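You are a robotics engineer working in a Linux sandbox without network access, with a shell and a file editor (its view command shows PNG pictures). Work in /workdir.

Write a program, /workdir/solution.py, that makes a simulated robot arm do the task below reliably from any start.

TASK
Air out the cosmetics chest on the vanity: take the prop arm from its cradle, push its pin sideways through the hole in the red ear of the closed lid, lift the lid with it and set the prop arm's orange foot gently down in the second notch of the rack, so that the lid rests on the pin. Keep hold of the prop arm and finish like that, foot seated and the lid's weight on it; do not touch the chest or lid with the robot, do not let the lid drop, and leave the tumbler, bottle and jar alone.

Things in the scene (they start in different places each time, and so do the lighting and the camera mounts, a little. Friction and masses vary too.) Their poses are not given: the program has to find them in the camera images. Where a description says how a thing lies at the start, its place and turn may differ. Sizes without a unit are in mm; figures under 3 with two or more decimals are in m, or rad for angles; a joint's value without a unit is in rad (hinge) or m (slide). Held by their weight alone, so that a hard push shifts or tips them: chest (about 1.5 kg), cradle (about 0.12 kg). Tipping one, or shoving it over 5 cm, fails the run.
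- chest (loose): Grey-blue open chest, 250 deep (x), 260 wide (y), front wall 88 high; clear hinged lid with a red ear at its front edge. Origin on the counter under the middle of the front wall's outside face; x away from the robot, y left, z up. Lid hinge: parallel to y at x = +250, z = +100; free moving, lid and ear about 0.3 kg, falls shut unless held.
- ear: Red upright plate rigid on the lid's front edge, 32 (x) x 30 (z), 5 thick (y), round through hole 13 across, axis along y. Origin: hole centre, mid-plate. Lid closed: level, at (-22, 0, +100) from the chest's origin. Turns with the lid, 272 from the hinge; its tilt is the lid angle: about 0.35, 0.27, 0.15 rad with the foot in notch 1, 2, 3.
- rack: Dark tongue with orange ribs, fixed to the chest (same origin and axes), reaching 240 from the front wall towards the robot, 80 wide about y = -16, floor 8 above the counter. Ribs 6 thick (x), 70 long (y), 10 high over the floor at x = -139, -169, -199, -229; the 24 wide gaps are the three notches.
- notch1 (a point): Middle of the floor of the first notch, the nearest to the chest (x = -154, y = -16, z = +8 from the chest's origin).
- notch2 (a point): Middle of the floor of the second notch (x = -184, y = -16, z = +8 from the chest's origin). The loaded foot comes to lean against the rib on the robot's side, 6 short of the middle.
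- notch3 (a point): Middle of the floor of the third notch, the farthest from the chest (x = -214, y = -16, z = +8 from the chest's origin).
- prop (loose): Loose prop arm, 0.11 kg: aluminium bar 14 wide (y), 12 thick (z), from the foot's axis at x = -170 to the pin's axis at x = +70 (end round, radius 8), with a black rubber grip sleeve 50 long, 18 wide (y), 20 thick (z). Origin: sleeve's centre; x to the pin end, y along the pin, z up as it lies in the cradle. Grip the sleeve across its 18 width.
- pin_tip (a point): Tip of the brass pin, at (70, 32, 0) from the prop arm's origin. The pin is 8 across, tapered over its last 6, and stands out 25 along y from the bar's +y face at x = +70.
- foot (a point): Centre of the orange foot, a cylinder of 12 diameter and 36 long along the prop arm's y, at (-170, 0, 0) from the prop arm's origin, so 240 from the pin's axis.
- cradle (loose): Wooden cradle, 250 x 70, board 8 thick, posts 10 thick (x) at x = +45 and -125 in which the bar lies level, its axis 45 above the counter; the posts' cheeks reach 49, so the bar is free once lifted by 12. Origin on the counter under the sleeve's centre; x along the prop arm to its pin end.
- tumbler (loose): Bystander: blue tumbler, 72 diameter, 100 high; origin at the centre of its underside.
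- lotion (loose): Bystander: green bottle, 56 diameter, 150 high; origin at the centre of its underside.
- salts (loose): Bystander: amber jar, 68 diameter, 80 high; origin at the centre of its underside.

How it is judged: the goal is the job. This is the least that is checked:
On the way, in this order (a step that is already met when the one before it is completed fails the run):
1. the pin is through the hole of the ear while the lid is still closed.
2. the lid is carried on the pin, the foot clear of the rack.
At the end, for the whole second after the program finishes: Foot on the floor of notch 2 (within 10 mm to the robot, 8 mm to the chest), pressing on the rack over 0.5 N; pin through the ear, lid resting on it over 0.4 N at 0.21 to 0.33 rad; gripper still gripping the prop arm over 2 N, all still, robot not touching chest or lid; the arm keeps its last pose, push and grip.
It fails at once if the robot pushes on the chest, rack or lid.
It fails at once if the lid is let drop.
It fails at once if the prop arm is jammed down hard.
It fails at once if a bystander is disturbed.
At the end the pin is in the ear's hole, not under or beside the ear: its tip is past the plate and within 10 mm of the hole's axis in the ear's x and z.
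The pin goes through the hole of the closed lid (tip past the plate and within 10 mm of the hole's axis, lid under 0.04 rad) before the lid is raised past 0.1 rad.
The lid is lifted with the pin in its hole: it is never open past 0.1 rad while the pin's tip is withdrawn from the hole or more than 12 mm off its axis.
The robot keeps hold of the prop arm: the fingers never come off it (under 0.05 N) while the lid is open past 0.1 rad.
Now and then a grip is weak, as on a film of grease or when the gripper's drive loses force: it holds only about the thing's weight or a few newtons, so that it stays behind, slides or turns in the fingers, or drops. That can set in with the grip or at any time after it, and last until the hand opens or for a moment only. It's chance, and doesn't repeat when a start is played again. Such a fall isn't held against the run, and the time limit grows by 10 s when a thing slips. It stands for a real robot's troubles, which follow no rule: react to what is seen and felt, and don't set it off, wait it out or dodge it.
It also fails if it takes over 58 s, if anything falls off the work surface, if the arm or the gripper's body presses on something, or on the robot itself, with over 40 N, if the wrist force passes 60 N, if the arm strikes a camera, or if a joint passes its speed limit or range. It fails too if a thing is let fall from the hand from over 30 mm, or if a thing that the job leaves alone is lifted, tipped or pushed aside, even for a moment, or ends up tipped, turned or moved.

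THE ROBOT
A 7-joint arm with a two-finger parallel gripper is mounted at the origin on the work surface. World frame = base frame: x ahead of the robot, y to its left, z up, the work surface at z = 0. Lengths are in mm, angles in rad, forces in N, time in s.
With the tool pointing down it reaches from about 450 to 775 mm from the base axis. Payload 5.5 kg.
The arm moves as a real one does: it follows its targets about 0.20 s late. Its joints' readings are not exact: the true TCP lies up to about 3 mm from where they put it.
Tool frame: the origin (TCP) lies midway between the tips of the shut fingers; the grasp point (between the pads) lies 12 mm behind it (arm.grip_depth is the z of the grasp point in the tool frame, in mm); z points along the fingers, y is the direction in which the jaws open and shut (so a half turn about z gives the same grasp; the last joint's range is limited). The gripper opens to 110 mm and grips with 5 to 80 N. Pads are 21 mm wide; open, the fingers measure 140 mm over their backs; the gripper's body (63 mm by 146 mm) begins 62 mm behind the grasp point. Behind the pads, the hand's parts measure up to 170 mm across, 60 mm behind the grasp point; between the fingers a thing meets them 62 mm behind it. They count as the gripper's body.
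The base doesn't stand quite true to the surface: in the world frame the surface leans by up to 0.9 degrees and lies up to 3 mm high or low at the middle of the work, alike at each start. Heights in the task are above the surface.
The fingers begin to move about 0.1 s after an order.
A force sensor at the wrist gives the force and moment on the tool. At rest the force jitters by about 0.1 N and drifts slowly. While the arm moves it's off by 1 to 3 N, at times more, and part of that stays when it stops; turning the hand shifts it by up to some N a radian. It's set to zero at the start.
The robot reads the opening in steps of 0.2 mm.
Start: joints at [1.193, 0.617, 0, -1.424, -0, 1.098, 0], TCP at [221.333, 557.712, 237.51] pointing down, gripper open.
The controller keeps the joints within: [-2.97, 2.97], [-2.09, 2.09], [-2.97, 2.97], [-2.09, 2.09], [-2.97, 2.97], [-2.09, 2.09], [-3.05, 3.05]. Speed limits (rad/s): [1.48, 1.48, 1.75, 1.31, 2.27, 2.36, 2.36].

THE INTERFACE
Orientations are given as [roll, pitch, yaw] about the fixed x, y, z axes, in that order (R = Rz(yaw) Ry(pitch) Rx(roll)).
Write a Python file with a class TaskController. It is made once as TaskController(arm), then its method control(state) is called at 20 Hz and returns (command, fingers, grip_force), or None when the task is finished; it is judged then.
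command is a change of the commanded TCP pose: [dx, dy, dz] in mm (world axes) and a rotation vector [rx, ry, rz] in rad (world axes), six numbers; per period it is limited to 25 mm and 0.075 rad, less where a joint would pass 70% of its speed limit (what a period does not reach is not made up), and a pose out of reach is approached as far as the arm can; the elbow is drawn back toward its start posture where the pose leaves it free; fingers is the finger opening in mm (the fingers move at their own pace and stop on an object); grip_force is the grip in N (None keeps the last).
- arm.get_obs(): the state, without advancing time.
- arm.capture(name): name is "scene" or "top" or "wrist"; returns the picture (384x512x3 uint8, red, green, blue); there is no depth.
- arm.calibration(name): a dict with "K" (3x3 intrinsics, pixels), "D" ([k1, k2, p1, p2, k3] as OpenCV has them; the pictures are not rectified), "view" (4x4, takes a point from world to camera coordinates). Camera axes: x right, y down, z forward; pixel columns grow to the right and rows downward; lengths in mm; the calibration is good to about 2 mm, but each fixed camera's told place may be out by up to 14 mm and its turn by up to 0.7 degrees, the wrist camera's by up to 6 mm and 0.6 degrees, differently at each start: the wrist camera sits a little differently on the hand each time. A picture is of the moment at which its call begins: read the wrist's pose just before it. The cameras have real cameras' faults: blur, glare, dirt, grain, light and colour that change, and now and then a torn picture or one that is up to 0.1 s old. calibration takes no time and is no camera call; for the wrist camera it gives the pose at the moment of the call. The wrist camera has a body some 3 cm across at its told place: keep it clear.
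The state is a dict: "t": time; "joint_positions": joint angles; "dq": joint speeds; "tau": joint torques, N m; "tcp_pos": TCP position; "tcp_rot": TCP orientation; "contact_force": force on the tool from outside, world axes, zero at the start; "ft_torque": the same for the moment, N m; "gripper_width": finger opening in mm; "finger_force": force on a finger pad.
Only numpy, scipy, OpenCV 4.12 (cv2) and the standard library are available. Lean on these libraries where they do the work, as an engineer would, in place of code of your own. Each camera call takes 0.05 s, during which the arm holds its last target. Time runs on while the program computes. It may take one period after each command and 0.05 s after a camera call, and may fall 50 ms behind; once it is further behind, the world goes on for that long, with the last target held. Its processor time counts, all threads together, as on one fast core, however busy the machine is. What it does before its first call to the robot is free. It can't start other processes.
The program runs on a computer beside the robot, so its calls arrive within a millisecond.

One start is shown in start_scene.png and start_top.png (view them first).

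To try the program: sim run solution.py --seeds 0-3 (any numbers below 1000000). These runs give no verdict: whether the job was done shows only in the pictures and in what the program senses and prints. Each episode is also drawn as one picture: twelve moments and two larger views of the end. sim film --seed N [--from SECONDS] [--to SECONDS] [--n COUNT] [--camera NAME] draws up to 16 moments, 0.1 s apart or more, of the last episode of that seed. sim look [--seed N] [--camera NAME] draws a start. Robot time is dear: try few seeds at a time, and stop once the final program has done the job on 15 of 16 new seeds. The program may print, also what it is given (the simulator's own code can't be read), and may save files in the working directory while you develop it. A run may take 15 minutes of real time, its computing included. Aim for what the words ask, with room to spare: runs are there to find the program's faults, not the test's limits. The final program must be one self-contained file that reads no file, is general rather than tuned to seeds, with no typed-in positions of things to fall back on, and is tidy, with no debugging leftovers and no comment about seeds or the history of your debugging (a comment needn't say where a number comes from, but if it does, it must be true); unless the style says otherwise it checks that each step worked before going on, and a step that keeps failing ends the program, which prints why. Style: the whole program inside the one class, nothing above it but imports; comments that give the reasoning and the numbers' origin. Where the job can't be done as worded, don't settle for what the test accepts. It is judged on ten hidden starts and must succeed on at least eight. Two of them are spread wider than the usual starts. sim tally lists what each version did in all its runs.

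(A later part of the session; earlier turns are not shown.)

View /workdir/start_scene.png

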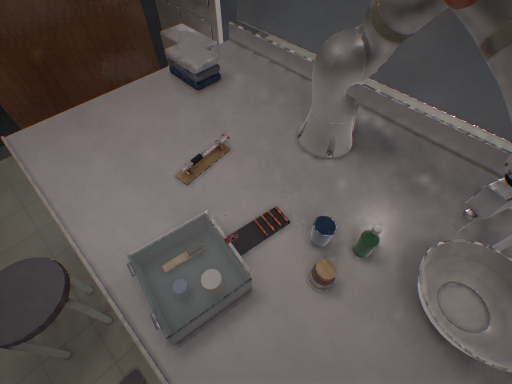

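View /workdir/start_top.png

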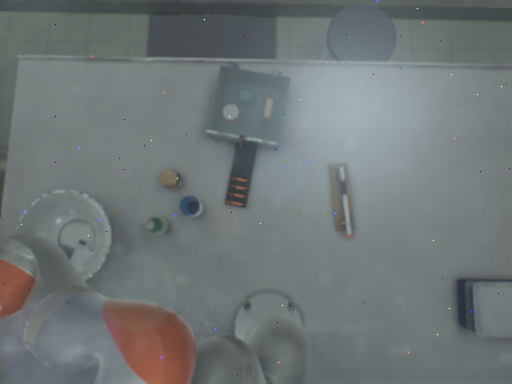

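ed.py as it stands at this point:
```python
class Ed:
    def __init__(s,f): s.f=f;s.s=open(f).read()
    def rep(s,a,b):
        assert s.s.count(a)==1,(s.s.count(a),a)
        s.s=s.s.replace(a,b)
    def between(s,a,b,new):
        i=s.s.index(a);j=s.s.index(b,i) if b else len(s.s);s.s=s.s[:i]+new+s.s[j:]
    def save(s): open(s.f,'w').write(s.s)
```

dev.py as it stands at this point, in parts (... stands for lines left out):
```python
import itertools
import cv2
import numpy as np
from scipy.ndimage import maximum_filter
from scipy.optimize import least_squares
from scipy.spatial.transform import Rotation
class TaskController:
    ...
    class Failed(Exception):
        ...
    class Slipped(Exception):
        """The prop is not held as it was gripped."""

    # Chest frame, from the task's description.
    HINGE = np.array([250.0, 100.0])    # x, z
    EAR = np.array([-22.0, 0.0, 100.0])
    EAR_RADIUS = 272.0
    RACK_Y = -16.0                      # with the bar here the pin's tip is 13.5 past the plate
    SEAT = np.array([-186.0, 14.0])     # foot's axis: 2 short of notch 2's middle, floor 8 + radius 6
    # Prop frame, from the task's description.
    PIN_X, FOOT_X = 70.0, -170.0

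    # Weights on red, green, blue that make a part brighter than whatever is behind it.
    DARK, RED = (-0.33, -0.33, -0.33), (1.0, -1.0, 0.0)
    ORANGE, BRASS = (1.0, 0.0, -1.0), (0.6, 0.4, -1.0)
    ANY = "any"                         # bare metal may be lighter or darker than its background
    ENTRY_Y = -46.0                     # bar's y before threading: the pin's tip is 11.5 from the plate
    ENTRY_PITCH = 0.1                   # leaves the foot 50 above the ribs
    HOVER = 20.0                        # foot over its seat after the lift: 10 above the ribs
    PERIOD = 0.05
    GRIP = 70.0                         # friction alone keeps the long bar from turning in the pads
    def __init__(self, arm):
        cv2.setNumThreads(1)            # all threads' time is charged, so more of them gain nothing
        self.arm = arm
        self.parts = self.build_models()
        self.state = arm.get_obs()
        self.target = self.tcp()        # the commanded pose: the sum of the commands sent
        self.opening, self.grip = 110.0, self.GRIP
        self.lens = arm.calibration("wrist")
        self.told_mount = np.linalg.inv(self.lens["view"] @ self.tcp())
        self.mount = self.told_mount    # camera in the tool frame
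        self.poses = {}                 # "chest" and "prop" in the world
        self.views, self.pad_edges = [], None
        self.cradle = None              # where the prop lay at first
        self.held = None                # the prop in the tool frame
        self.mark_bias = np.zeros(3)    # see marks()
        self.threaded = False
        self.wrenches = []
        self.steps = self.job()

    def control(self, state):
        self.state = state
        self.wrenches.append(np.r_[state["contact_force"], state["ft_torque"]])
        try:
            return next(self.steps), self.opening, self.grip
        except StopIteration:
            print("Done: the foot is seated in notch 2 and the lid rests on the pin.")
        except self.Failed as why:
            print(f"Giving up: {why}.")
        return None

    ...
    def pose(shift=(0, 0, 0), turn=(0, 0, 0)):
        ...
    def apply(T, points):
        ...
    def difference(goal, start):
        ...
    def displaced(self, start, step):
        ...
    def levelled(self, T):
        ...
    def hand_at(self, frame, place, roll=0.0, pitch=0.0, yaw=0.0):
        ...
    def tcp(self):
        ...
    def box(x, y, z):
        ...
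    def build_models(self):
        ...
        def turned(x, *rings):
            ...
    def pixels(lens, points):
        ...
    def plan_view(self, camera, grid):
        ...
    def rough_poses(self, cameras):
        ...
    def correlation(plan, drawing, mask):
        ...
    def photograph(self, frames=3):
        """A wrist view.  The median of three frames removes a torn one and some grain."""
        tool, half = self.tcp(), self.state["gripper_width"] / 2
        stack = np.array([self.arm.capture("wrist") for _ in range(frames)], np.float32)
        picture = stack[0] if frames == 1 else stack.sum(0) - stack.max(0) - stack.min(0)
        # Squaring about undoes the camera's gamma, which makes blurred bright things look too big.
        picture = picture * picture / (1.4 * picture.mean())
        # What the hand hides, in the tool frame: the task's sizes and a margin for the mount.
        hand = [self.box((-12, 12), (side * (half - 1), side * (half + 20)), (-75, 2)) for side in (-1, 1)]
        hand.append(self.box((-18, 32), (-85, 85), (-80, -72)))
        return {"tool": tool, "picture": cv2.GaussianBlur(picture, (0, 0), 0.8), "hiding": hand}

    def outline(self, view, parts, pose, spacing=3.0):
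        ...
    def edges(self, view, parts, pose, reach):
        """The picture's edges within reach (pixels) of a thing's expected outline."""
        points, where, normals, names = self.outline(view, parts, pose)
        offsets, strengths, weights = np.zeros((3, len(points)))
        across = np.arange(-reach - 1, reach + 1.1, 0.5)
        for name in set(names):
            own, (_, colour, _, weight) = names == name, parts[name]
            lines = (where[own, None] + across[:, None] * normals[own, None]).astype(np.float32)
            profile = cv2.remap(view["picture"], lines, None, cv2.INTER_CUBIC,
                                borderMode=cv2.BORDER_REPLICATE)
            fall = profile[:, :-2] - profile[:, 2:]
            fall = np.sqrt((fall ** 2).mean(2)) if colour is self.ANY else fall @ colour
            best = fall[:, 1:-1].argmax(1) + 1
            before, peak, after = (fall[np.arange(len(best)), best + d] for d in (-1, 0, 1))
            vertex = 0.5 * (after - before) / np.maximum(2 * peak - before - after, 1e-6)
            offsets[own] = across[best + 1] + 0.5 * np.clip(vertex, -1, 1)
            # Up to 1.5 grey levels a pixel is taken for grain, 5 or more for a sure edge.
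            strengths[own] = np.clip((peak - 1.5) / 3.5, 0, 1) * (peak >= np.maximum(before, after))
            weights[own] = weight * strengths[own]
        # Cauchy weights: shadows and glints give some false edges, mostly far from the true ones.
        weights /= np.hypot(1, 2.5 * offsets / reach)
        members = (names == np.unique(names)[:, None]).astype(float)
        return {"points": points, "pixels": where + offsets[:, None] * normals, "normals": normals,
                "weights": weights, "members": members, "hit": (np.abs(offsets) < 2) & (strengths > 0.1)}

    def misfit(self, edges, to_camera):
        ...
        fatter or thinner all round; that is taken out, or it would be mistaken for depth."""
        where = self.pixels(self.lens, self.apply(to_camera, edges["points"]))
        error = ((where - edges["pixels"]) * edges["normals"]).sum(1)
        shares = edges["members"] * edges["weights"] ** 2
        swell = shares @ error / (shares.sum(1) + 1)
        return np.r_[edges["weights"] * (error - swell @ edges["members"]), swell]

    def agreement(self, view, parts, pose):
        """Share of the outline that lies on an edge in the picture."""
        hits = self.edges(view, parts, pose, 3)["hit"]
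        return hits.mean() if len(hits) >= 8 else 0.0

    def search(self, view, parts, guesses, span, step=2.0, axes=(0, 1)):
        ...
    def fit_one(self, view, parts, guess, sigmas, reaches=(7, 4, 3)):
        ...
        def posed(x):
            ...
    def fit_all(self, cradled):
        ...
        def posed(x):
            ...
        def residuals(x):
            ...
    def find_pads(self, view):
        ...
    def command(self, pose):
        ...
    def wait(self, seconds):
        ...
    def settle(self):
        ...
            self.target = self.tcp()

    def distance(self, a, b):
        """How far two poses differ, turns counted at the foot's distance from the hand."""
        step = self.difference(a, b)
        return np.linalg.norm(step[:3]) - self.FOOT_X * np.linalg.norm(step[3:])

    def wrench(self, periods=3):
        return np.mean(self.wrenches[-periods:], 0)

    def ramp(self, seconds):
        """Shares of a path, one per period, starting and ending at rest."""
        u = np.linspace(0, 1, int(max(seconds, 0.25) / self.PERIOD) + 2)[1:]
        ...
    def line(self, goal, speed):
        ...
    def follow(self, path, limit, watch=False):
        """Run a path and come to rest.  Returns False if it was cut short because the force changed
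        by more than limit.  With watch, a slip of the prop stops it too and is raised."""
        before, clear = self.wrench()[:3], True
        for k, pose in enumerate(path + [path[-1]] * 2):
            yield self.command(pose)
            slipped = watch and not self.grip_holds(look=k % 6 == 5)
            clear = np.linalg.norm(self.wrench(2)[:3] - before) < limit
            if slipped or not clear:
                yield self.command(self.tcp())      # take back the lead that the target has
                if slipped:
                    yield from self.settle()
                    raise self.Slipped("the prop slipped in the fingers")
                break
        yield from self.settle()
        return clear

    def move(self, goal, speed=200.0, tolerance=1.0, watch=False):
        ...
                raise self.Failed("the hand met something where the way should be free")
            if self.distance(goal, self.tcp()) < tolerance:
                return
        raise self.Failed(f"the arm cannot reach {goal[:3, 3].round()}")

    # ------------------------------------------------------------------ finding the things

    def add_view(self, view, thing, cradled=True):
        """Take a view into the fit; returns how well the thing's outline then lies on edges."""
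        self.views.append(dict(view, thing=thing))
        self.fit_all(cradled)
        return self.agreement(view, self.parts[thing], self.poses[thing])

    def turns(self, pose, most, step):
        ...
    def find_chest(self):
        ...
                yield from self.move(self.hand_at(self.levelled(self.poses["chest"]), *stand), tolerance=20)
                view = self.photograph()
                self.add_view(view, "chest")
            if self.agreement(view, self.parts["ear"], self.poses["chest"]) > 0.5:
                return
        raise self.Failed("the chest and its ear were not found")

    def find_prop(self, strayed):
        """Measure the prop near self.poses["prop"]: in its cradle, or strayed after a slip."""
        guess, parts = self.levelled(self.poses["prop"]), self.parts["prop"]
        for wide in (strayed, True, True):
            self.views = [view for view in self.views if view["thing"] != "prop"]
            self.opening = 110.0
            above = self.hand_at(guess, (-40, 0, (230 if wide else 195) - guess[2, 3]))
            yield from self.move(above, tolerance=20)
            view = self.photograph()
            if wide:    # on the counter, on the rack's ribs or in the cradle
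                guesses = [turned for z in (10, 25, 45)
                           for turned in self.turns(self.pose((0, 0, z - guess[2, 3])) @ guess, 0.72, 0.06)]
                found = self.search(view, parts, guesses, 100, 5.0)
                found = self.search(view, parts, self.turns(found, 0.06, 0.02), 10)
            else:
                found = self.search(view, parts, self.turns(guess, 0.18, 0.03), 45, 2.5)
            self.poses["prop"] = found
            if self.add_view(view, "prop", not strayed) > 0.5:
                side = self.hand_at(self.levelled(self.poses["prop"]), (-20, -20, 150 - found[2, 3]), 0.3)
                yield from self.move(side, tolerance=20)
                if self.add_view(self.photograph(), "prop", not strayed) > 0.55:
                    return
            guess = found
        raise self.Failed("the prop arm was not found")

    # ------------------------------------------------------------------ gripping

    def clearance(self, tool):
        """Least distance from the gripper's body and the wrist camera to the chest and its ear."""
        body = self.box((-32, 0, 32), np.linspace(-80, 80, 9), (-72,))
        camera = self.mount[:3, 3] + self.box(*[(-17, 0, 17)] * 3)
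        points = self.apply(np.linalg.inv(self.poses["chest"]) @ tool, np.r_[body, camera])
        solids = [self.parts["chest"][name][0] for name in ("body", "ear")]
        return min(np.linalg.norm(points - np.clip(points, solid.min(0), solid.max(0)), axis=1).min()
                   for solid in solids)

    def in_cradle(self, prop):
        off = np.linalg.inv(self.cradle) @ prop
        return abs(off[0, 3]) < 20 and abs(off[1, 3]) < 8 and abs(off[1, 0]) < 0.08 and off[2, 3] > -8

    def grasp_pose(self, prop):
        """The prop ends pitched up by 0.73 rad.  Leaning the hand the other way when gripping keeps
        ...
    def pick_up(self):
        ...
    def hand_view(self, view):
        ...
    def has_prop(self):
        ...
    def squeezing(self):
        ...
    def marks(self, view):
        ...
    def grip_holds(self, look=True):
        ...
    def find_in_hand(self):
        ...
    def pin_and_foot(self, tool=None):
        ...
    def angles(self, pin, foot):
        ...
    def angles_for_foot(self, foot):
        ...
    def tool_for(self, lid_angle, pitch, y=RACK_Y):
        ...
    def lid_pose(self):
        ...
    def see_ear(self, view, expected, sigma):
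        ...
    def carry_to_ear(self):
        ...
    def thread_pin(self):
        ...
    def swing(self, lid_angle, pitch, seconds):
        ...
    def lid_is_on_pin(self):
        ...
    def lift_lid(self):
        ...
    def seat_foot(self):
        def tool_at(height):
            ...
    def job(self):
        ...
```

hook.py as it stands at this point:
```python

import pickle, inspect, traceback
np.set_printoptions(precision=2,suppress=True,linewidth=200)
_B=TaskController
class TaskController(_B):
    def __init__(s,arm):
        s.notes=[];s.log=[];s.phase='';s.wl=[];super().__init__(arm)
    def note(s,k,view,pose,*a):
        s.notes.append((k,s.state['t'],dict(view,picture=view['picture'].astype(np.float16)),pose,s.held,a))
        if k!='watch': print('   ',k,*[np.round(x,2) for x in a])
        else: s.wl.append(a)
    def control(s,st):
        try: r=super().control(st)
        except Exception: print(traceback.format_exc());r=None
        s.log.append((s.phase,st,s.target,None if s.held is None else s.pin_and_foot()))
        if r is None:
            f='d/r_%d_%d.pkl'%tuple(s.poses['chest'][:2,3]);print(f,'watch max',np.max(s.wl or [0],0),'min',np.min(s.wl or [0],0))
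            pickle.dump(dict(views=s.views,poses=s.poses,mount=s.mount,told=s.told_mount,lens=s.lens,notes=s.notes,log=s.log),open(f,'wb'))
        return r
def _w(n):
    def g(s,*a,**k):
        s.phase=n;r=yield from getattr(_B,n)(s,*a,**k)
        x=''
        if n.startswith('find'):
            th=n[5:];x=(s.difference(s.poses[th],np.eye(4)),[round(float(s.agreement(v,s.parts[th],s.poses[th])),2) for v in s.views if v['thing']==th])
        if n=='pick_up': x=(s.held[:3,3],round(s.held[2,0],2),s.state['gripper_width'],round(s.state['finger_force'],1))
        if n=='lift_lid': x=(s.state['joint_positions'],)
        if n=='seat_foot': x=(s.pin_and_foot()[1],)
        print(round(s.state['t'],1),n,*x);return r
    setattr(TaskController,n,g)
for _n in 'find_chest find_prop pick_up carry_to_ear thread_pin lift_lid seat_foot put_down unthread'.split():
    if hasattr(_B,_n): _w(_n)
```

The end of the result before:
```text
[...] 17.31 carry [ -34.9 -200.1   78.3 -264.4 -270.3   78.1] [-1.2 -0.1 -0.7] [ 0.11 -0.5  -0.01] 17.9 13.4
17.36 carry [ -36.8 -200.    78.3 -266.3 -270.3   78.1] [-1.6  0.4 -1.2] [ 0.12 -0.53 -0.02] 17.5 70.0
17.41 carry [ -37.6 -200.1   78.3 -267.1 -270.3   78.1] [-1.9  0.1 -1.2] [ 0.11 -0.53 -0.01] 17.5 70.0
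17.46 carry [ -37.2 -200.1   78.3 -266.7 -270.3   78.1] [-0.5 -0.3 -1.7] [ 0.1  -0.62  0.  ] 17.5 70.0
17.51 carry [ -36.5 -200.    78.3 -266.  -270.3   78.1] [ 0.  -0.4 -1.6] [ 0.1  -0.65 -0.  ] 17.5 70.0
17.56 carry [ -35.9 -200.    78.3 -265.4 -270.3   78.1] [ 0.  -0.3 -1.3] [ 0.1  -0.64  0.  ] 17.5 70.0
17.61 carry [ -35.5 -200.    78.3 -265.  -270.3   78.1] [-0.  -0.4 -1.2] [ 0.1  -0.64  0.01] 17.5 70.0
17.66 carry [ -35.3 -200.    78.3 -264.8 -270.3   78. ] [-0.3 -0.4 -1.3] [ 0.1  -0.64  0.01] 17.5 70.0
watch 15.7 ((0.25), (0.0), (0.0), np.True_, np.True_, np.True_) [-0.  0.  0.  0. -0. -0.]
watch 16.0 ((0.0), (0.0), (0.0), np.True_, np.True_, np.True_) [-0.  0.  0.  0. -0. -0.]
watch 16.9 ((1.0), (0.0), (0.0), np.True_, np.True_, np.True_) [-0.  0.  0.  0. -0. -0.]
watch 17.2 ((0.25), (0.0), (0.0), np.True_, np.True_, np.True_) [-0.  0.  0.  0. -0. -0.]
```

```bash
cd /workdir; python3 - <<'E'
from ed import Ed
e=Ed('dev.py')
e.rep("SEAT = np.array([-186.0, 14.0])     # foot's axis: 2 short","SEAT = np.array([-185.0, 14.0])     # foot's axis: 1 short")
e.rep('''        self.mark_bias = np.zeros(3)    # see marks()
        self.threaded = False
''','''        self.as_gripped = None          # the same just after gripping
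        self.mark_bias = np.zeros(3)    # seen less expected rows of the prop's marks just after gripping
        self.threaded = self.lifting = False
''')
e.between("        picture = stack[0] if","        # What the hand hides",'''        raw = stack[0] if frames == 1 else stack.sum(0) - stack.max(0) - stack.min(0)
        # The camera's gamma shifts blurred edges to their dark side.  Undo it only in part, since
        # edges in shade fade as it is undone.
        picture = 0.8 * raw * np.sqrt(raw / (raw.mean() + 1))
''')
e.rep('''        return {"tool": tool, "picture": cv2.GaussianBlur(picture, (0, 0), 0.8), "hiding": hand}''','''        return {"tool": tool, "hiding": hand, "raw": cv2.GaussianBlur(raw, (0, 0), 0.8),
                "picture": cv2.GaussianBlur(picture, (0, 0), 0.8)}''')
e.rep('''"weights": weights, "members": members, "hit": (np.abs(offsets) < 2) & (strengths > 0.1)}''','''"weights": weights, "members": members,
                "hit": (np.abs(offsets) < reach - 1) & (strengths > 0.1)}''')
e.between("    def agreement","        return hits","""    def agreement(self, view, parts, pose, within=2):
        \"\"\"Share of the outline that lies within so many pixels of an edge in the picture.\"\"\"
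        hits = self.edges(view, parts, pose, within + 1)["hit"]
""")
e.between("    def find_prop","    # ------------------------------------------------------------------ gripping",'''    def find_prop(self, strayed=False):
        """Measure the prop near self.poses["prop"]: in its cradle, or strayed after a slip."""
        guess, parts = self.levelled(self.poses["prop"]), self.parts["prop"]
        for wide in (strayed, True, True):
            self.views = [view for view in self.views if view["thing"] != "prop"]
            self.opening = 110.0
            yield from self.move(self.hand_at(guess, (-40, 0, 195 - guess[2, 3])), tolerance=20)
            view = self.photograph()
            if wide:    # on the counter, on the rack's ribs, in the cradle, or hanging from the ear
                guesses = [turned for z in (10, 25, 45)
                           for turned in self.turns(self.pose((0, 0, z - guess[2, 3])) @ guess, 0.6, 0.06)]
                if self.threaded:
                    guesses += self.turns(self.prop_for(0, 0.35), 0.18, 0.06)
                found = self.search(view, parts, guesses, 90, 5.0)
                found = self.search(view, parts, [self.pose((0, 0, z)) @ turned for z in (-8, 0, 8)
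                                                  for turned in self.turns(found, 0.06, 0.02)], 12)
            else:
                found = self.search(view, parts, self.turns(guess, 0.18, 0.03), 45, 2.5)
            self.poses["prop"] = found
            if self.add_view(view, "prop") > 0.5:
                prop = self.levelled(self.poses["prop"])
                yield from self.move(self.hand_at(prop, (-20, -20, 150 - prop[2, 3]), 0.3), tolerance=20)
                if self.add_view(self.photograph(), "prop") > 0.5:
                    return
            guess = self.levelled(found)
        raise self.Failed("the prop arm was not found lying the right way up")

''')
e.rep("def add_view(self, view, thing, cradled=True)","def add_view(self, view, thing)")
e.rep("self.fit_all(cradled)",'self.fit_all(cradled=self.cradle is None or self.in_cradle(self.poses["prop"]))')
e.between("    def in_cradle",None,'''    def has_room(self, tool, margin):
        # The wrist, 284 behind the TCP by the start pose, must stay within the stated reach.
        return self.clearance(tool) > margin and np.hypot(*self.apply(tool, (0, 0, -284))[:2]) < 770

    def in_cradle(self, prop):
        off = np.linalg.inv(self.cradle) @ prop
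        return (np.abs(off[:3, 3]) < (25, 15, 12)).all() and (np.abs(off[1:3, 0]) < (0.12, 0.05)).all()

    def grasp_pose(self, prop):
        """The prop ends pitched up by 0.73 rad.  Leaning the hand the other way when gripping keeps
        the wrist from being stretched straight then, so lean as far as room and reach allow."""
        x, y, z = self.apply(np.linalg.inv(self.poses["chest"]), prop[:3, 3])
        floor = 8 if z > 35 else z - 10         # the cradle's board, or what the sleeve lies on
        if x > -260 and abs(y - self.RACK_Y) < 78:
            floor = max(floor, 18 if x < -120 else 8)   # a finger is over the rack or its ribs
        depth, options = -self.arm.grip_depth, []
        for tilt in np.array([0.35, 0.25, 0.15, 0.0, -0.1]) - np.arcsin(prop[2, 0]):
            corner = depth * np.cos(tilt) + 10.5 * abs(np.sin(tilt))    # of the 21 wide pads
            grasp = self.hand_at(self.levelled(prop), (0, 0, max(floor + 3 + corner - z, 0)), pitch=tilt)
            options.append(grasp @ self.pose((0, 0, depth)))
            at_ear = self.prop_for(0, self.ENTRY_PITCH) @ np.linalg.inv(prop) @ options[-1]
            if self.has_room(options[-1], 18) and self.has_room(at_ear, 12):
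                return options[-1]
        return max(options[3:], key=lambda tool: min(self.clearance(tool), 8))

    def pick_up(self):
        self.opening, self.grip = 44.0, self.GRIP
        yield from self.move(self.pose((0, 0, 45)) @ self.grasp_pose(self.poses["prop"]), 150, tolerance=3)
        self.add_view(self.photograph(), "prop")
        grasp = self.grasp_pose(self.poses["prop"])
        if self.clearance(grasp) < 2:
            raise self.Failed("the prop arm lies too close to the chest to be gripped")
        if not (yield from self.follow(self.line(grasp, 50), 5.0)):
            yield from self.follow(self.line(self.pose((0, 0, 2)) @ self.tcp(), 30), np.inf)
        for _ in range(16):
            self.opening = max(self.opening - 4, 0.0)   # at their own pace the fingers would knock it
            yield np.zeros(6)
            if self.opening == 0 and self.squeezing():
                break
        # The pads square the sleeve to themselves; only x, z and pitch stay as they were.
        held = np.linalg.inv(self.tcp()) @ self.poses["prop"]
        held = self.pose(held[:3, 3] * (1, 0, 1), (0, np.arctan2(-held[2, 0], held[0, 0]), 0))
        view = dict(self.photograph(), tool=np.eye(4))
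        self.held = self.fit_one(view, self.parts["prop"], held, [0.7, 0.7, 0.2, 0, 0.002, 0.004])
        self.as_gripped = self.held
        self.mark_bias = self.mark_offsets(view, self.held)[0]
        if not self.squeezing():
            raise self.Slipped("the grip on the sleeve did not take")

    # ------------------------------------------------------------------ watching the grip

    def has_prop(self):
        return self.state["gripper_width"] > 10

    def squeezing(self):
        """Are the fingers on the 18 wide sleeve with about the force asked for?"""
        return abs(self.state["gripper_width"] - 18) < 3 and self.state["finger_force"] > 0.7 * self.GRIP

    def marks(self, held):
        """Pixels of three edges that run across the held prop: its round end and the sleeve's ends."""
        sight = self.apply(np.linalg.inv(held), self.mount[:3, 3])[::2] - (self.PIN_X, 0)
        end = (self.PIN_X, 0) + 8 * sight[::-1] * (1, -1) / np.linalg.norm(sight)
        lines = [[(x, y, z) for y in np.arange(-5, 5.1, 0.5)] for x, z in (end, (25, 6), (-25, 10))]
        return self.pixels(self.lens, self.apply(np.linalg.inv(self.mount) @ held, lines))

    def mark_offsets(self, view, held):
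        """By how many rows each mark is seen off its place, and whether it is sharp enough to believe."""
        rows, offsets, sharp = np.arange(-8, 8.1, 0.25), [], []
        for line in self.marks(held):
            strip = np.float32(line + rows[:, None, None] * (0, 1))
            profile = cv2.remap(view["raw"], strip, None, cv2.INTER_CUBIC).mean(1)
            slope = np.linalg.norm(profile[8:] - profile[:-8], axis=1)
            best = (slope * np.exp(-(rows[4:-4] / 8) ** 2)).argmax()
            offsets.append(rows[4 + best])
            sharp.append(slope[best] > 6)
        return np.array(offsets), np.array(sharp)

    def grip_holds(self, look=True):
        """Is the sleeve squeezed, and is the prop seen where it was in the hand?  With the lid on
        the pin the hand may not open, so then a weak squeeze that still holds has to do."""
        if not (self.squeezing() or self.lifting and self.has_prop()):
            return False
        if not look:
            return True
        for _ in range(3):      # one bad picture is no slip
            view = self.photograph(1)
            offsets, sharp = self.mark_offsets(view, self.held)
            drift = np.abs(offsets - self.mark_bias)
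            self.note("watch", dict(view, tool=np.eye(4)), self.held, *(offsets - self.mark_bias), *sharp)
            # 1.5 rows are about 0.7 mm of slide or 0.025 rad of turn.  Glare or an edge in the
            # background can upset one mark, but a slip moves at least two.
            if (sharp & (drift <= 1.5)).sum() >= 2:
                return True
        return False

    def find_in_hand(self):
        """Measure the prop anew after it may have slid or turned between the pads."""
        view, parts = dict(self.photograph(), tool=np.eye(4)), self.parts["carried"]
        rough = self.held
        for most, span, step in ((0.9, 14, 2.0), (0.09, 4, 1.0)):
            guesses = [rough @ self.pose(turn=(0, turn, 0)) for turn in np.linspace(-most, most, 31)]
            rough = self.search(view, parts, guesses, span, step, axes=(0, 2))
        offsets, sharp = self.mark_offsets(view, rough)
        rows = self.marks(rough)[..., 1].mean(1) + offsets - self.mark_bias
        # One picture hardly tells a turn from a slide along the bar.  But weight pulls downwards,
        # so the gripped spot should have moved little in the level direction.
        pivot = (self.held[:3, 3] + (0, 0, self.arm.grip_depth)) / 2
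        up = self.tcp()[2, :3]

        def posed(x):
            slide = x[0] * np.cross((0, 1, 0), up) + x[1] * up
            return self.pose(pivot + slide * (1, 0, 1), (0, x[2], 0)) @ self.pose(-pivot) @ self.held

        def residuals(x):
            return np.r_[sharp * (self.marks(posed(x))[..., 1].mean(1) - rows) * (0.5, 1, 1), x / (0.5, 20, 1)]

        fit = least_squares(residuals, np.zeros(3))
        held = posed(fit.x)
        self.note("held", view, held, fit.x, fit.fun[:3], sharp * 1, self.agreement(view, parts, held, 4), self.agreement(view, parts, rough, 4))
        if sharp.sum() < 2 or self.agreement(view, parts, held, 4) < 0.45:
            return False
        self.held = held
        return True

    def still_usable(self):
        """After a slip: can the job go on with the prop as it now sits in the hand?"""
        if self.grip_holds():
            return True
        if not (self.has_prop() and self.find_in_hand() and self.grip_holds(look=False)):
            return False
        moved = self.difference(self.held, self.as_gripped)
        # Beyond 6 mm the pads leave the sleeve; beyond 0.25 rad the measurement is not to be trusted.
        return (np.linalg.norm(moved[:3]) < 6 and abs(moved[4]) < 0.25
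                and self.has_room(self.tool_for(0, self.ENTRY_PITCH), 10))

    # ------------------------------------------------------------------ pin, lid and foot

    def pin_and_foot(self, tool=None):
        """Where the pin's and the foot's axes cross the bar, in the chest's frame."""
        tool = self.tcp() if tool is None else tool
        return self.apply(np.linalg.inv(self.poses["chest"]) @ tool @ self.held,
                          [(self.PIN_X, 0, 0), (self.FOOT_X, 0, 0)])

    def angles(self, pin, foot):
        """The pin's angle about the hinge and the prop's pitch, from (x, z) points."""
        return np.array([np.arctan2(pin[1] - self.HINGE[1], self.HINGE[0] - pin[0]),
                         np.arctan2(pin[1] - foot[1], pin[0] - foot[0])])

    def angles_now(self):
        return self.angles(*self.pin_and_foot(self.target)[:, ::2])

    def angles_for_foot(self, foot):
        """The angles for a given foot, with the pin on the ear's circle (the upper crossing)."""
        length, to_hinge = self.PIN_X - self.FOOT_X, self.HINGE - foot
        gap = np.linalg.norm(to_hinge)
        pitch = (np.arctan2(to_hinge[1], to_hinge[0])
                 + np.arccos((length ** 2 + gap ** 2 - self.EAR_RADIUS ** 2) / (2 * length * gap)))
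        return self.angles(foot + length * np.array([np.cos(pitch), np.sin(pitch)]), foot)

    def prop_for(self, lid_angle, pitch, y=RACK_Y):
        x, z = self.HINGE + self.EAR_RADIUS * np.array([-np.cos(lid_angle), np.sin(lid_angle)])
        return self.poses["chest"] @ self.pose((x, y, z), (0, -pitch, 0)) @ self.pose((-self.PIN_X, 0, 0))

    def tool_for(self, lid_angle, pitch, y=RACK_Y):
        return self.prop_for(lid_angle, pitch, y) @ np.linalg.inv(self.held)

    def swing(self, angles):
        """A path that keeps the pin on the ear's circle, the lid turning at a mean 0.13 rad/s."""
        start = self.angles_now()
        off = self.difference(self.target, self.tool_for(*start))
        seconds = np.abs((angles - start) / (0.13, 0.25)).max()
        return [self.displaced(self.tool_for(*(start + share * (angles - start))), (1 - share) * off)
                for share in self.ramp(seconds)]

    def see_ear(self, lid_angle, span=3, sigma_z=1.0):
        """The lid's pose (the chest's frame, turned with it) from the ear seen close by, or None
        if the ear is not within span of where that lid angle puts it."""
        hinge, parts = np.insert(self.HINGE, 1, 0), self.parts["ear"]
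        expected = self.poses["chest"] @ self.pose(hinge, (0, lid_angle, 0)) @ self.pose(-hinge)
        for _ in range(3):
            view = self.photograph()
            view["hiding"] += [self.apply(self.held, self.parts["prop"][name][0])
                               for name in ("pin", "head", "neck")]
            found = self.search(view, parts, [expected], span, 1.0)
            found = self.fit_one(view, parts, found, [2, 2, sigma_z, 0, 0, 0])
            self.note("ear", view, found, (np.linalg.inv(expected) @ found)[:3, 3], self.agreement(view, parts, found, 4))
            # The ear's shaded side can vanish against the dark rack, and with it half the outline.
            if self.agreement(view, parts, found, 4) > 0.4:
                return found
        return None

    def lid_is_on_pin(self):
        """A lid that hangs on the pin is lower than it by the hole's 2.5 of play."""
        return self.see_ear(self.angles_now()[0] - 2.5 / self.EAR_RADIUS) is not None

    def carry_to_ear(self):
        # Straight up until the foot clears the cradle's cheeks, then back if it is beside the chest.
        rise = 75 - self.pin_and_foot()[:, 2].min()
        if rise > 3:
            yield from self.move(self.pose((0, 0, rise)) @ self.target, 60, tolerance=3, watch=True)
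        too_far = self.pin_and_foot()[0, 0] - self.EAR[0]
        if too_far > 0:
            back = self.pose(-(too_far + 12) * self.poses["chest"][:3, 0]) @ self.target
            yield from self.move(back, 80, tolerance=3, watch=True)
        if not self.grip_holds():
            raise self.Slipped("the prop did not come up with the hand")
        yield from self.move(self.tool_for(0, self.ENTRY_PITCH, self.ENTRY_Y), 140, watch=True)

    def thread_pin(self):
        # Height is what the camera judges worst, so a blocked pin tries lower and higher next.
        for rise in (0, -2.5, 2.5, -5, 5):
            if not self.grip_holds():
                raise self.Slipped("the prop moved in the fingers before the ear")
            # Seen from beside the pin, the ear is placed free of the arm's own error.  Its height is
            # known better from the earlier views; a blocked try may have nudged the chest.
            chest = self.see_ear(0, span=14, sigma_z=0)
            if chest is None:
                raise self.Failed("the ear is not seen beside the pin")
            self.poses["chest"] = chest
            entry, through = (self.tool_for(rise / self.EAR_RADIUS, self.ENTRY_PITCH, y)
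                              for y in (self.ENTRY_Y + 5, self.RACK_Y))
            yield from self.move(entry, 20, watch=True)
            # A sideways push of under 3 N on the ear can slew the chest, so stop well short of that.
            if (yield from self.follow(self.line(through, 13), 1.4)):
                self.threaded = True
                return
            yield from self.follow(self.line(entry, 30), np.inf)
        raise self.Failed("the pin does not go through the ear")

    def lift_lid(self):
        if not self.grip_holds():
            raise self.Slipped("the prop moved in the fingers at the ear")
        self.lifting = True
        # First to 0.06 rad only, to see the ear come along while a mistake is still harmless.
        stages = [(0.06, self.ENTRY_PITCH + 0.1)] if self.angles_now()[0] < 0.05 else []
        for angles in stages + [self.angles_for_foot(self.SEAT + (0, self.HOVER))]:
            if not (yield from self.follow(self.swing(angles), 8.0, watch=True)):
                raise self.Slipped("the lid resists being lifted")
            if not self.lid_is_on_pin():
                raise self.Slipped("the ear did not come along with the pin")

    def seat_foot(self):
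        def tool_at(height):
            return self.tool_for(*self.angles_for_foot(seat + (0, height)))

        def support(periods):
            return (self.force(periods) - free) @ self.poses["chest"][:3, :3]

        seat = self.SEAT.copy()
        for _ in range(3):
            if self.distance(tool_at(self.HOVER), self.target) > 1:
                yield from self.follow(self.swing(self.angles_for_foot(seat + (0, self.HOVER))), 12.0)
            if not self.grip_holds():
                raise self.Slipped("the prop moved in the fingers over the rack")
            free = self.force(3)
            # 14 mm/s, then 3 mm/s near the floor: the contact gains some 7 N a millimetre.
            for height in np.r_[np.arange(self.HOVER, 4, -0.7), np.arange(4, -8, -0.15)]:
                yield self.command(tool_at(height))
                if support(1)[2] > 1.8 and support(2)[2] > 1.2:
                    break
            height = self.pin_and_foot()[1, 2] - seat[1]
            yield self.command(self.tcp())
            yield from self.wait(0.45)
            if height > 5.5:        # nearer a rib's top than the floor: go the way the rib pushes
                seat[0] += np.copysign(4, support(3)[0])
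                continue
            # Left to themselves, prop and lid would put about 2.5 N on the foot: keep near that.
            for _ in range(8):
                load = support(3)[2]
                if 1.6 < load < 4.5:
                    self.note("load", self.views[0], None, support(3), height)
                    return
                yield self.command(self.pose((0, 0, np.clip((load - 2.8) / 8, -0.3, 0.3))) @ self.target)
                yield from self.wait(0.4)
        raise self.Failed("the foot does not come to rest on the floor of notch 2")

    def check_result(self):
        if not (self.has_prop() and self.state["finger_force"] > 3):
            raise self.Slipped("the grip gave out with the foot seated")
        if not self.lid_is_on_pin():
            raise self.Failed("the lid is not seen resting on the pin")

    # ------------------------------------------------------------------ starting over after a slip

    def unthread(self):
        """Shut the lid on the pin and draw the pin out; only then may the hand open."""
        angles = (0.0, min(self.angles_now()[1], self.ENTRY_PITCH))
        yield from self.follow(self.swing(angles), 8.0)
        if self.see_ear(0, span=10) is None:
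            raise self.Failed("the prop slipped and the lid could not be shut again")
        out = self.pose((self.ENTRY_Y - self.RACK_Y) * self.poses["chest"][:3, 1]) @ self.target
        if not (yield from self.follow(self.line(out, 40), 8.0)):
            raise self.Failed("the prop slipped and its pin is stuck in the ear")

    def put_down(self):
        """Lay the prop back in the cradle if it is still over it, else between cradle and rack.
        If it has turned in the fingers, its low end lands first and turns it level again."""
        now, chest = self.levelled(self.target @ self.as_gripped), self.poses["chest"]
        ends = [(self.PIN_X, 0, 0), (self.FOOT_X, 0, 0)]
        if np.abs(self.apply(np.linalg.inv(self.levelled(self.cradle)) @ now, ends)[:, 1]).max() < 4:
            place = self.cradle
        else:
            # At y = -100 pin and fingers clear the rack; 75 from its axis they clear the cradle.
            x, y, _ = self.apply(np.linalg.inv(chest), now[:3, 3])
            beside = self.apply(np.linalg.inv(chest) @ self.cradle, ends)[:, 1].max() + 75
            place = chest @ self.pose((min(x, -125), min(max(y, beside), -100), 10))
        down = self.pose((0, 0, 2)) @ self.grasp_pose(place)
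        gap = self.difference(self.target, down)
        if np.hypot(*gap[:2]) > 8:      # go up a little on the way, so that a low foot does not drag
            over = self.pose((0, 0, max(gap[2] + 15, 60))) @ down
            if not (yield from self.follow(self.line(over, 100), 12.0)):
                raise self.Failed("the prop slipped and is caught on something")
        if self.target[2, 3] > down[2, 3] + 20:
            yield from self.follow(self.line(self.pose((0, 0, 14)) @ down, 80), 15.0)
        self.grip = 12.0                # so that a sleeve that has slid down can slide back
        yield from self.follow(self.line(down, 30), 8.0)
        self.poses["prop"] = place

    def start_over(self):
        if self.threaded and self.has_prop():
            yield from self.unthread()
        self.lifting = False
        self.poses["prop"] = self.target @ self.as_gripped
        if self.has_prop():
            yield from self.put_down()
        self.opening = 44.0
        yield from self.wait(0.25)
        yield from self.move(self.pose((0, 0, max(150 - self.target[2, 3], 20))) @ self.target, tolerance=20)
        yield from self.find_prop(strayed=not self.in_cradle(self.poses["prop"]))
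        tip = self.apply(np.linalg.inv(self.poses["chest"]) @ self.poses["prop"], (self.PIN_X, 32, 0))
        self.threaded = tip[1] > 2.5 and np.linalg.norm((tip - self.EAR)[::2]) < 12

    # ------------------------------------------------------------------ the job

    def despite_slips(self, step):
        """Run a step, taking it up again after a slip that has left the prop usable."""
        for tries_left in (2, 1, 0):
            try:
                return (yield from step())
            except self.Slipped as why:
                if not (self.still_usable() and tries_left):
                    raise
                print(f"{self.state['t']:.1f} s: {why}; it is still usable, going on.")

    def job(self):
        yield from self.find_chest()
        yield from self.find_prop()
        for _ in range(4):
            try:
                yield from self.pick_up()
                if not self.threaded:
                    yield from self.despite_slips(self.carry_to_ear)
                    yield from self.despite_slips(self.thread_pin)
                yield from self.despite_slips(self.lift_lid)
                yield from self.despite_slips(self.seat_foot)
                self.check_result()
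                return
            except self.Slipped as why:
                print(f"{self.state['t']:.1f} s: {why}; gripping it anew.")
            yield from self.start_over()
        raise self.Failed("the prop arm slipped in four grips running")
''')
e.rep('''        self.add_view(self.photograph(), "prop")
        grasp =''','''        self.add_view(self.photograph(), "prop")
        if self.cradle is None or self.in_cradle(self.poses["prop"]):
            self.cradle = self.poses["prop"]
        grasp =''')
e.rep("# where the prop lay at first","# the prop's pose when it lies in its cradle")
e.rep('self.wrenches.append(np.r_[state["contact_force"], state["ft_torque"]])','self.forces.append(state["contact_force"])')
e.s=e.s.replace("self.wrenches","self.forces").replace("def wrench(","def force(").replace("self.wrench()[:3]","self.force()").replace("self.wrench(2)[:3]","self.force(2)")
e.save()
e=Ed('hook.py')
e.rep("dict(view,picture=","dict(view,raw=view['raw'].astype(np.float16),picture=")
e.save()
E
rm d/r_* d/p_*; cat dev.py hook.py > probe.py; sim run probe.py --seeds 2-7
```

```text
seed 2: stopped at 31.03 s: the program stopped with an error, or used up its computing time (31.03 s, 1.33 s of it while the program computed)
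  peaks (forces smoothed over 0.04 s; joint_speed as a share of its limit): {'wrist_N': 3.42, 'joint_speed': 0.37}
  printed:
    Traceback (most recent call last):
      File "/workdir/probe.py", line 911, in control
        pickle.dump(dict(views=s.views,poses=s.poses,mount=s.mount,told=s.told_mount,lens=s.lens,notes=s.notes,log=s.log),open(f,'wb'))
        ~~~~~~~~~~~^^^^^^^^^^^^^^^^^^^^^^^^^^^^^^^^^^^^^^^^^^^^^^^^^^^^^^^^^^^^^^^^^^^^^^^^^^^^^^^^^^^^^^^^^^^^^^^^^^^^^^^^^^^^^^^^^^^^
    OSError: [Errno 27] File too large
    8.6 find_chest [683.13  -3.64  -3.16   0.    -0.    -0.15] [0.99, 0.93, 0.97]
    11.9 find_prop [ 592.42 -213.26   40.66    0.     -0.      0.15] [0.9, 0.75]
    15.5 pick_up [ -0.21  -0.14 -12.68] -0.34 17.472 70.0
    19.7 carry_to_ear
        ear [-0.27  1.33 -0.  ] 0.99
    22.9 thread_pin
        ear [ 0.55 -0.54  0.01] 0.94
        ear [-0.59 -0.23 -0.13] 1.0
    26.9 lift_lid [ 0.06  0.66 -0.07 -1.75 -0.04  0.36  0.19]
        load [ 0.8  -0.13  2.78] -0.28
    30.9 seat_foot [-185.11  -16.05   13.56]
        ear [-0.58 -0.1   0.08] 1.0
    Done: the foot is seated in notch 2 and the lid rests on the pin.
    d/r_683_-2.pkl watch max [6.   1.25 0.5  1.   1.   1.  ] min [-6.    0.25  0.    1.    1.    1.  ]
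seed 3: stopped at 30.12 s: the program stopped with an error, or used up its computing time (30.12 s, 1.37 s of it while the program computed)
  peaks (forces smoothed over 0.04 s; joint_speed as a share of its limit): {'wrist_N': 2.71, 'joint_speed': 0.47}
  printed:
    Traceback (most recent call last):
      File "/workdir/probe.py", line 911, in control
        pickle.dump(dict(views=s.views,poses=s.poses,mount=s.mount,told=s.told_mount,lens=s.lens,notes=s.notes,log=s.log),open(f,'wb'))
        ~~~~~~~~~~~^^^^^^^^^^^^^^^^^^^^^^^^^^^^^^^^^^^^^^^^^^^^^^^^^^^^^^^^^^^^^^^^^^^^^^^^^^^^^^^^^^^^^^^^^^^^^^^^^^^^^^^^^^^^^^^^^^^^
    OSError: [Errno 27] File too large
    8.9 find_chest [688.49 -37.4   -3.22   0.     0.     0.03] [1.0, 0.96, 0.96]
    12.0 find_prop [ 521.48 -245.39   40.61    0.     -0.     -0.3 ] [0.96, 0.74]
    15.7 pick_up [ -0.08  -0.22 -12.57] -0.34 17.472 70.0
    18.8 carry_to_ear
        ear [ 0.46  0.84 -0.  ] 0.99
    21.9 thread_pin
        ear [-0.14 -0.67  0.16] 0.98
        ear [-0.9   0.07 -0.31] 1.0
    25.9 lift_lid [-0.15  0.68  0.06 -1.72  0.04  0.38 -0.17]
        load [0.97 0.29 2.82] -0.58
    30.0 seat_foot [-185.05  -15.97   13.27]
        ear [-0.68  0.4  -0.07] 1.0
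    Done: the foot is seated in notch 2 and the lid rests on the pin.
    d/r_689_-36.pkl watch max [1.5  0.75 3.75 1.   1.   1.  ] min [-4.25  0.   -0.25  1.    1.    1.  ]
seed 4: stopped at 33.26 s: the program stopped with an error, or used up its computing time (33.26 s, 1.36 s of it while the program computed)
  peaks (forces smoothed over 0.04 s; joint_speed as a share of its limit): {'wrist_N': 2.78, 'joint_speed': 0.4}
  printed:
    Traceback (most recent call last):
      File "/workdir/probe.py", line 911, in control
        pickle.dump(dict(views=s.views,poses=s.poses,mount=s.mount,told=s.told_mount,lens=s.lens,notes=s.notes,log=s.log),open(f,'wb'))
        ~~~~~~~~~~~^^^^^^^^^^^^^^^^^^^^^^^^^^^^^^^^^^^^^^^^^^^^^^^^^^^^^^^^^^^^^^^^^^^^^^^^^^^^^^^^^^^^^^^^^^^^^^^^^^^^^^^^^^^^^^^^^^^^
    OSError: [Errno 27] File too large
    7.9 find_chest [620.45 143.72  -2.99   0.01  -0.    -0.15] [0.99, 0.85, 0.83]
    12.2 find_prop [ 463.16 -369.28   39.14    0.01   -0.     -0.32] [0.96, 0.75]
    15.8 pick_up [ -0.08   0.19 -12.62] -0.34 17.472 70.0
    22.3 carry_to_ear
        ear [-0.18  0.68  0.  ] 0.99
    25.4 thread_pin
        ear [ 0.21 -0.29  0.15] 0.97
        ear [-0.53  0.02 -0.01] 0.98
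    29.5 lift_lid [ 0.48  0.6  -0.21 -1.87 -0.15  0.34  0.61]
        load [0.94 0.04 1.69] -0.7
    33.1 seat_foot [-185.04  -16.05   13.28]
        ear [-0.41  0.18 -0.11] 1.0
    Done: the foot is seated in notch 2 and the lid rests on the pin.
    d/r_620_143.pkl watch max [4.   0.5  2.25 1.   1.   1.  ] min [-4.25 -0.25  0.    1.    1.    0.  ]
seed 5: stopped at 31.20 s: the program stopped with an error, or used up its computing time (31.2 s, 1.55 s of it while the program computed)
  peaks (forces smoothed over 0.04 s; joint_speed as a share of its limit): {'wrist_N': 3.85, 'joint_speed': 0.56}
  printed:
    Traceback (most recent call last):
      File "/workdir/probe.py", line 911, in control
        pickle.dump(dict(views=s.views,poses=s.poses,mount=s.mount,told=s.told_mount,lens=s.lens,notes=s.notes,log=s.log),open(f,'wb'))
        ~~~~~~~~~~~^^^^^^^^^^^^^^^^^^^^^^^^^^^^^^^^^^^^^^^^^^^^^^^^^^^^^^^^^^^^^^^^^^^^^^^^^^^^^^^^^^^^^^^^^^^^^^^^^^^^^^^^^^^^^^^^^^^^
    OSError: [Errno 27] File too large
    8.7 find_chest [654.8   -1.1   -2.72   0.    -0.    -0.08] [1.0, 0.91, 0.94]
    11.6 find_prop [ 554.51 -215.91   42.13    0.     -0.     -0.44] [0.91, 0.92]
    15.3 pick_up [ -0.28   0.05 -12.65] -0.34 17.472 70.0
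    19.1 carry_to_ear
        ear [-0.14  0.34 -0.01] 0.81
    22.2 thread_pin
        ear [ 0.3  -0.73  0.18] 0.97
        held [ 1.67  0.47 -0.07] [ 1.94 -0.28  1.89] [1 1 1] 0.65 0.7
    26.0 s: the prop slipped in the fingers; it is still usable, going on.
        held [ 0.66  1.62 -0.03] [ 0.74 -0.13  0.76] [1 1 1] 0.69 0.69
    26.0 s: the prop moved in the fingers at the ear; it is still usable, going on.
        ear [-1.46 -1.31 -1.31] 0.96
    27.6 lift_lid [-0.    0.63 -0.01 -1.77 -0.02  0.45  0.08]
        load [0.95 0.25 2.55] 1.2
    31.1 seat_foot [-185.56  -15.99   14.89]
        ear [-1.48 -1.06 -1.18] 0.89
    Done: the foot is seated in notch 2 and the lid rests on the pin.
    d/r_655_-1.pkl watch max [0.75 0.5  5.75 1.   1.   1.  ] min [-4.75 -0.25 -2.    1.    1.    0.  ]
seed 6: stopped at 31.85 s: the program stopped with an error, or used up its computing time (31.85 s, 1.3 s of it while the program computed)
  peaks (forces smoothed over 0.04 s; joint_speed as a share of its limit): {'wrist_N': 19.13, 'joint_speed': 0.44}
  printed:
    Traceback (most recent call last):
      File "/workdir/probe.py", line 911, in control
        pickle.dump(dict(views=s.views,poses=s.poses,mount=s.mount,told=s.told_mount,lens=s.lens,notes=s.notes,log=s.log),open(f,'wb'))
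        ~~~~~~~~~~~^^^^^^^^^^^^^^^^^^^^^^^^^^^^^^^^^^^^^^^^^^^^^^^^^^^^^^^^^^^^^^^^^^^^^^^^^^^^^^^^^^^^^^^^^^^^^^^^^^^^^^^^^^^^^^^^^^^^
    OSError: [Errno 27] File too large
    8.4 find_chest [647.56   3.64  -3.12   0.     0.    -0.04] [0.99, 0.91, 0.85]
    11.2 find_prop [ 604.59 -191.1    41.34    0.     -0.     -0.26] [0.95, 0.72]
    14.6 pick_up [  0.1   -0.52 -12.67] 0.1 17.472 70.0
    18.9 carry_to_ear
        ear [ 0.37  1.47 -0.  ] 0.97
    22.1 thread_pin
        ear [-0.32 -0.34  0.06] 0.88
        ear [-0.45  2.79  2.03] 0.57
    26.1 lift_lid [ 0.05  0.65 -0.06 -2.09  0.01 -0.41  0.05]
        load [0.86 0.12 2.08] -0.45
    31.4 seat_foot [-149.31  -14.38   13.82]
        ear [4.95 1.53 1.99] 0.34
        ear [ 0.02  0.08 -0.  ] 0.32
        ear [1.35 0.74 0.64] 0.29
    Giving up: the lid is not seen resting on the pin.
    d/r_648_5.pkl watch max [2.75 0.75 0.25 1.   1.   1.  ] min [-1.75 -0.25  0.    1.    1.    1.  ]
seed 7: stopped at 32.53 s: the program stopped with an error, or used up its computing time (32.53 s, 1.28 s of it while the program computed)
  peaks (forces smoothed over 0.04 s; joint_speed as a share of its limit): {'wrist_N': 2.66, 'joint_speed': 0.43}
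  printed:
    Traceback (most recent call last):
      File "/workdir/probe.py", line 911, in control
        pickle.dump(dict(views=s.views,poses=s.poses,mount=s.mount,told=s.told_mount,lens=s.lens,notes=s.notes,log=s.log),open(f,'wb'))
        ~~~~~~~~~~~^^^^^^^^^^^^^^^^^^^^^^^^^^^^^^^^^^^^^^^^^^^^^^^^^^^^^^^^^^^^^^^^^^^^^^^^^^^^^^^^^^^^^^^^^^^^^^^^^^^^^^^^^^^^^^^^^^^^
    OSError: [Errno 27] File too large
    7.8 find_chest [606.88 169.85  -2.27   0.01  -0.    -0.1 ] [0.99, 0.96, 0.86]
    11.7 find_prop [ 508.83 -255.25   40.17    0.     -0.      0.18] [0.96, 0.82]
    15.2 pick_up [ -0.31  -0.35 -12.77] -0.34 17.472 70.0
    21.1 carry_to_ear
        ear [ 0.16  0.97 -0.  ] 0.99
    24.2 thread_pin
        ear [ 0.08 -0.44  0.09] 0.98
        ear [-0.69 -0.19 -0.09] 0.96
    28.3 lift_lid [ 0.53  0.6  -0.21 -1.89 -0.14  0.33  0.6 ]
        load [0.52 0.02 2.77] -0.71
    32.4 seat_foot [-185.07  -16.05   13.14]
        ear [-0.94 -0.2   0.34] 0.96
    Done: the foot is seated in notch 2 and the lid rests on the pin.
    d/r_607_170.pkl watch max [6.   0.25 0.25 1.   1.   1.  ] min [-4.75 -0.25 -0.25  1.    1.    1.  ]
seed 2 drawn, picture: /workdir/pics/film_24_2.png
seed 3 drawn, picture: /workdir/pics/film_24_3.png
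seed 4 drawn, picture: /workdir/pics/film_24_4.png
seed 5 drawn, picture: /workdir/pics/film_24_5.png
seed 6 drawn, picture: /workdir/pics/film_24_6.png
seed 7 drawn, picture: /workdir/pics/film_24_7.png
6 run
```

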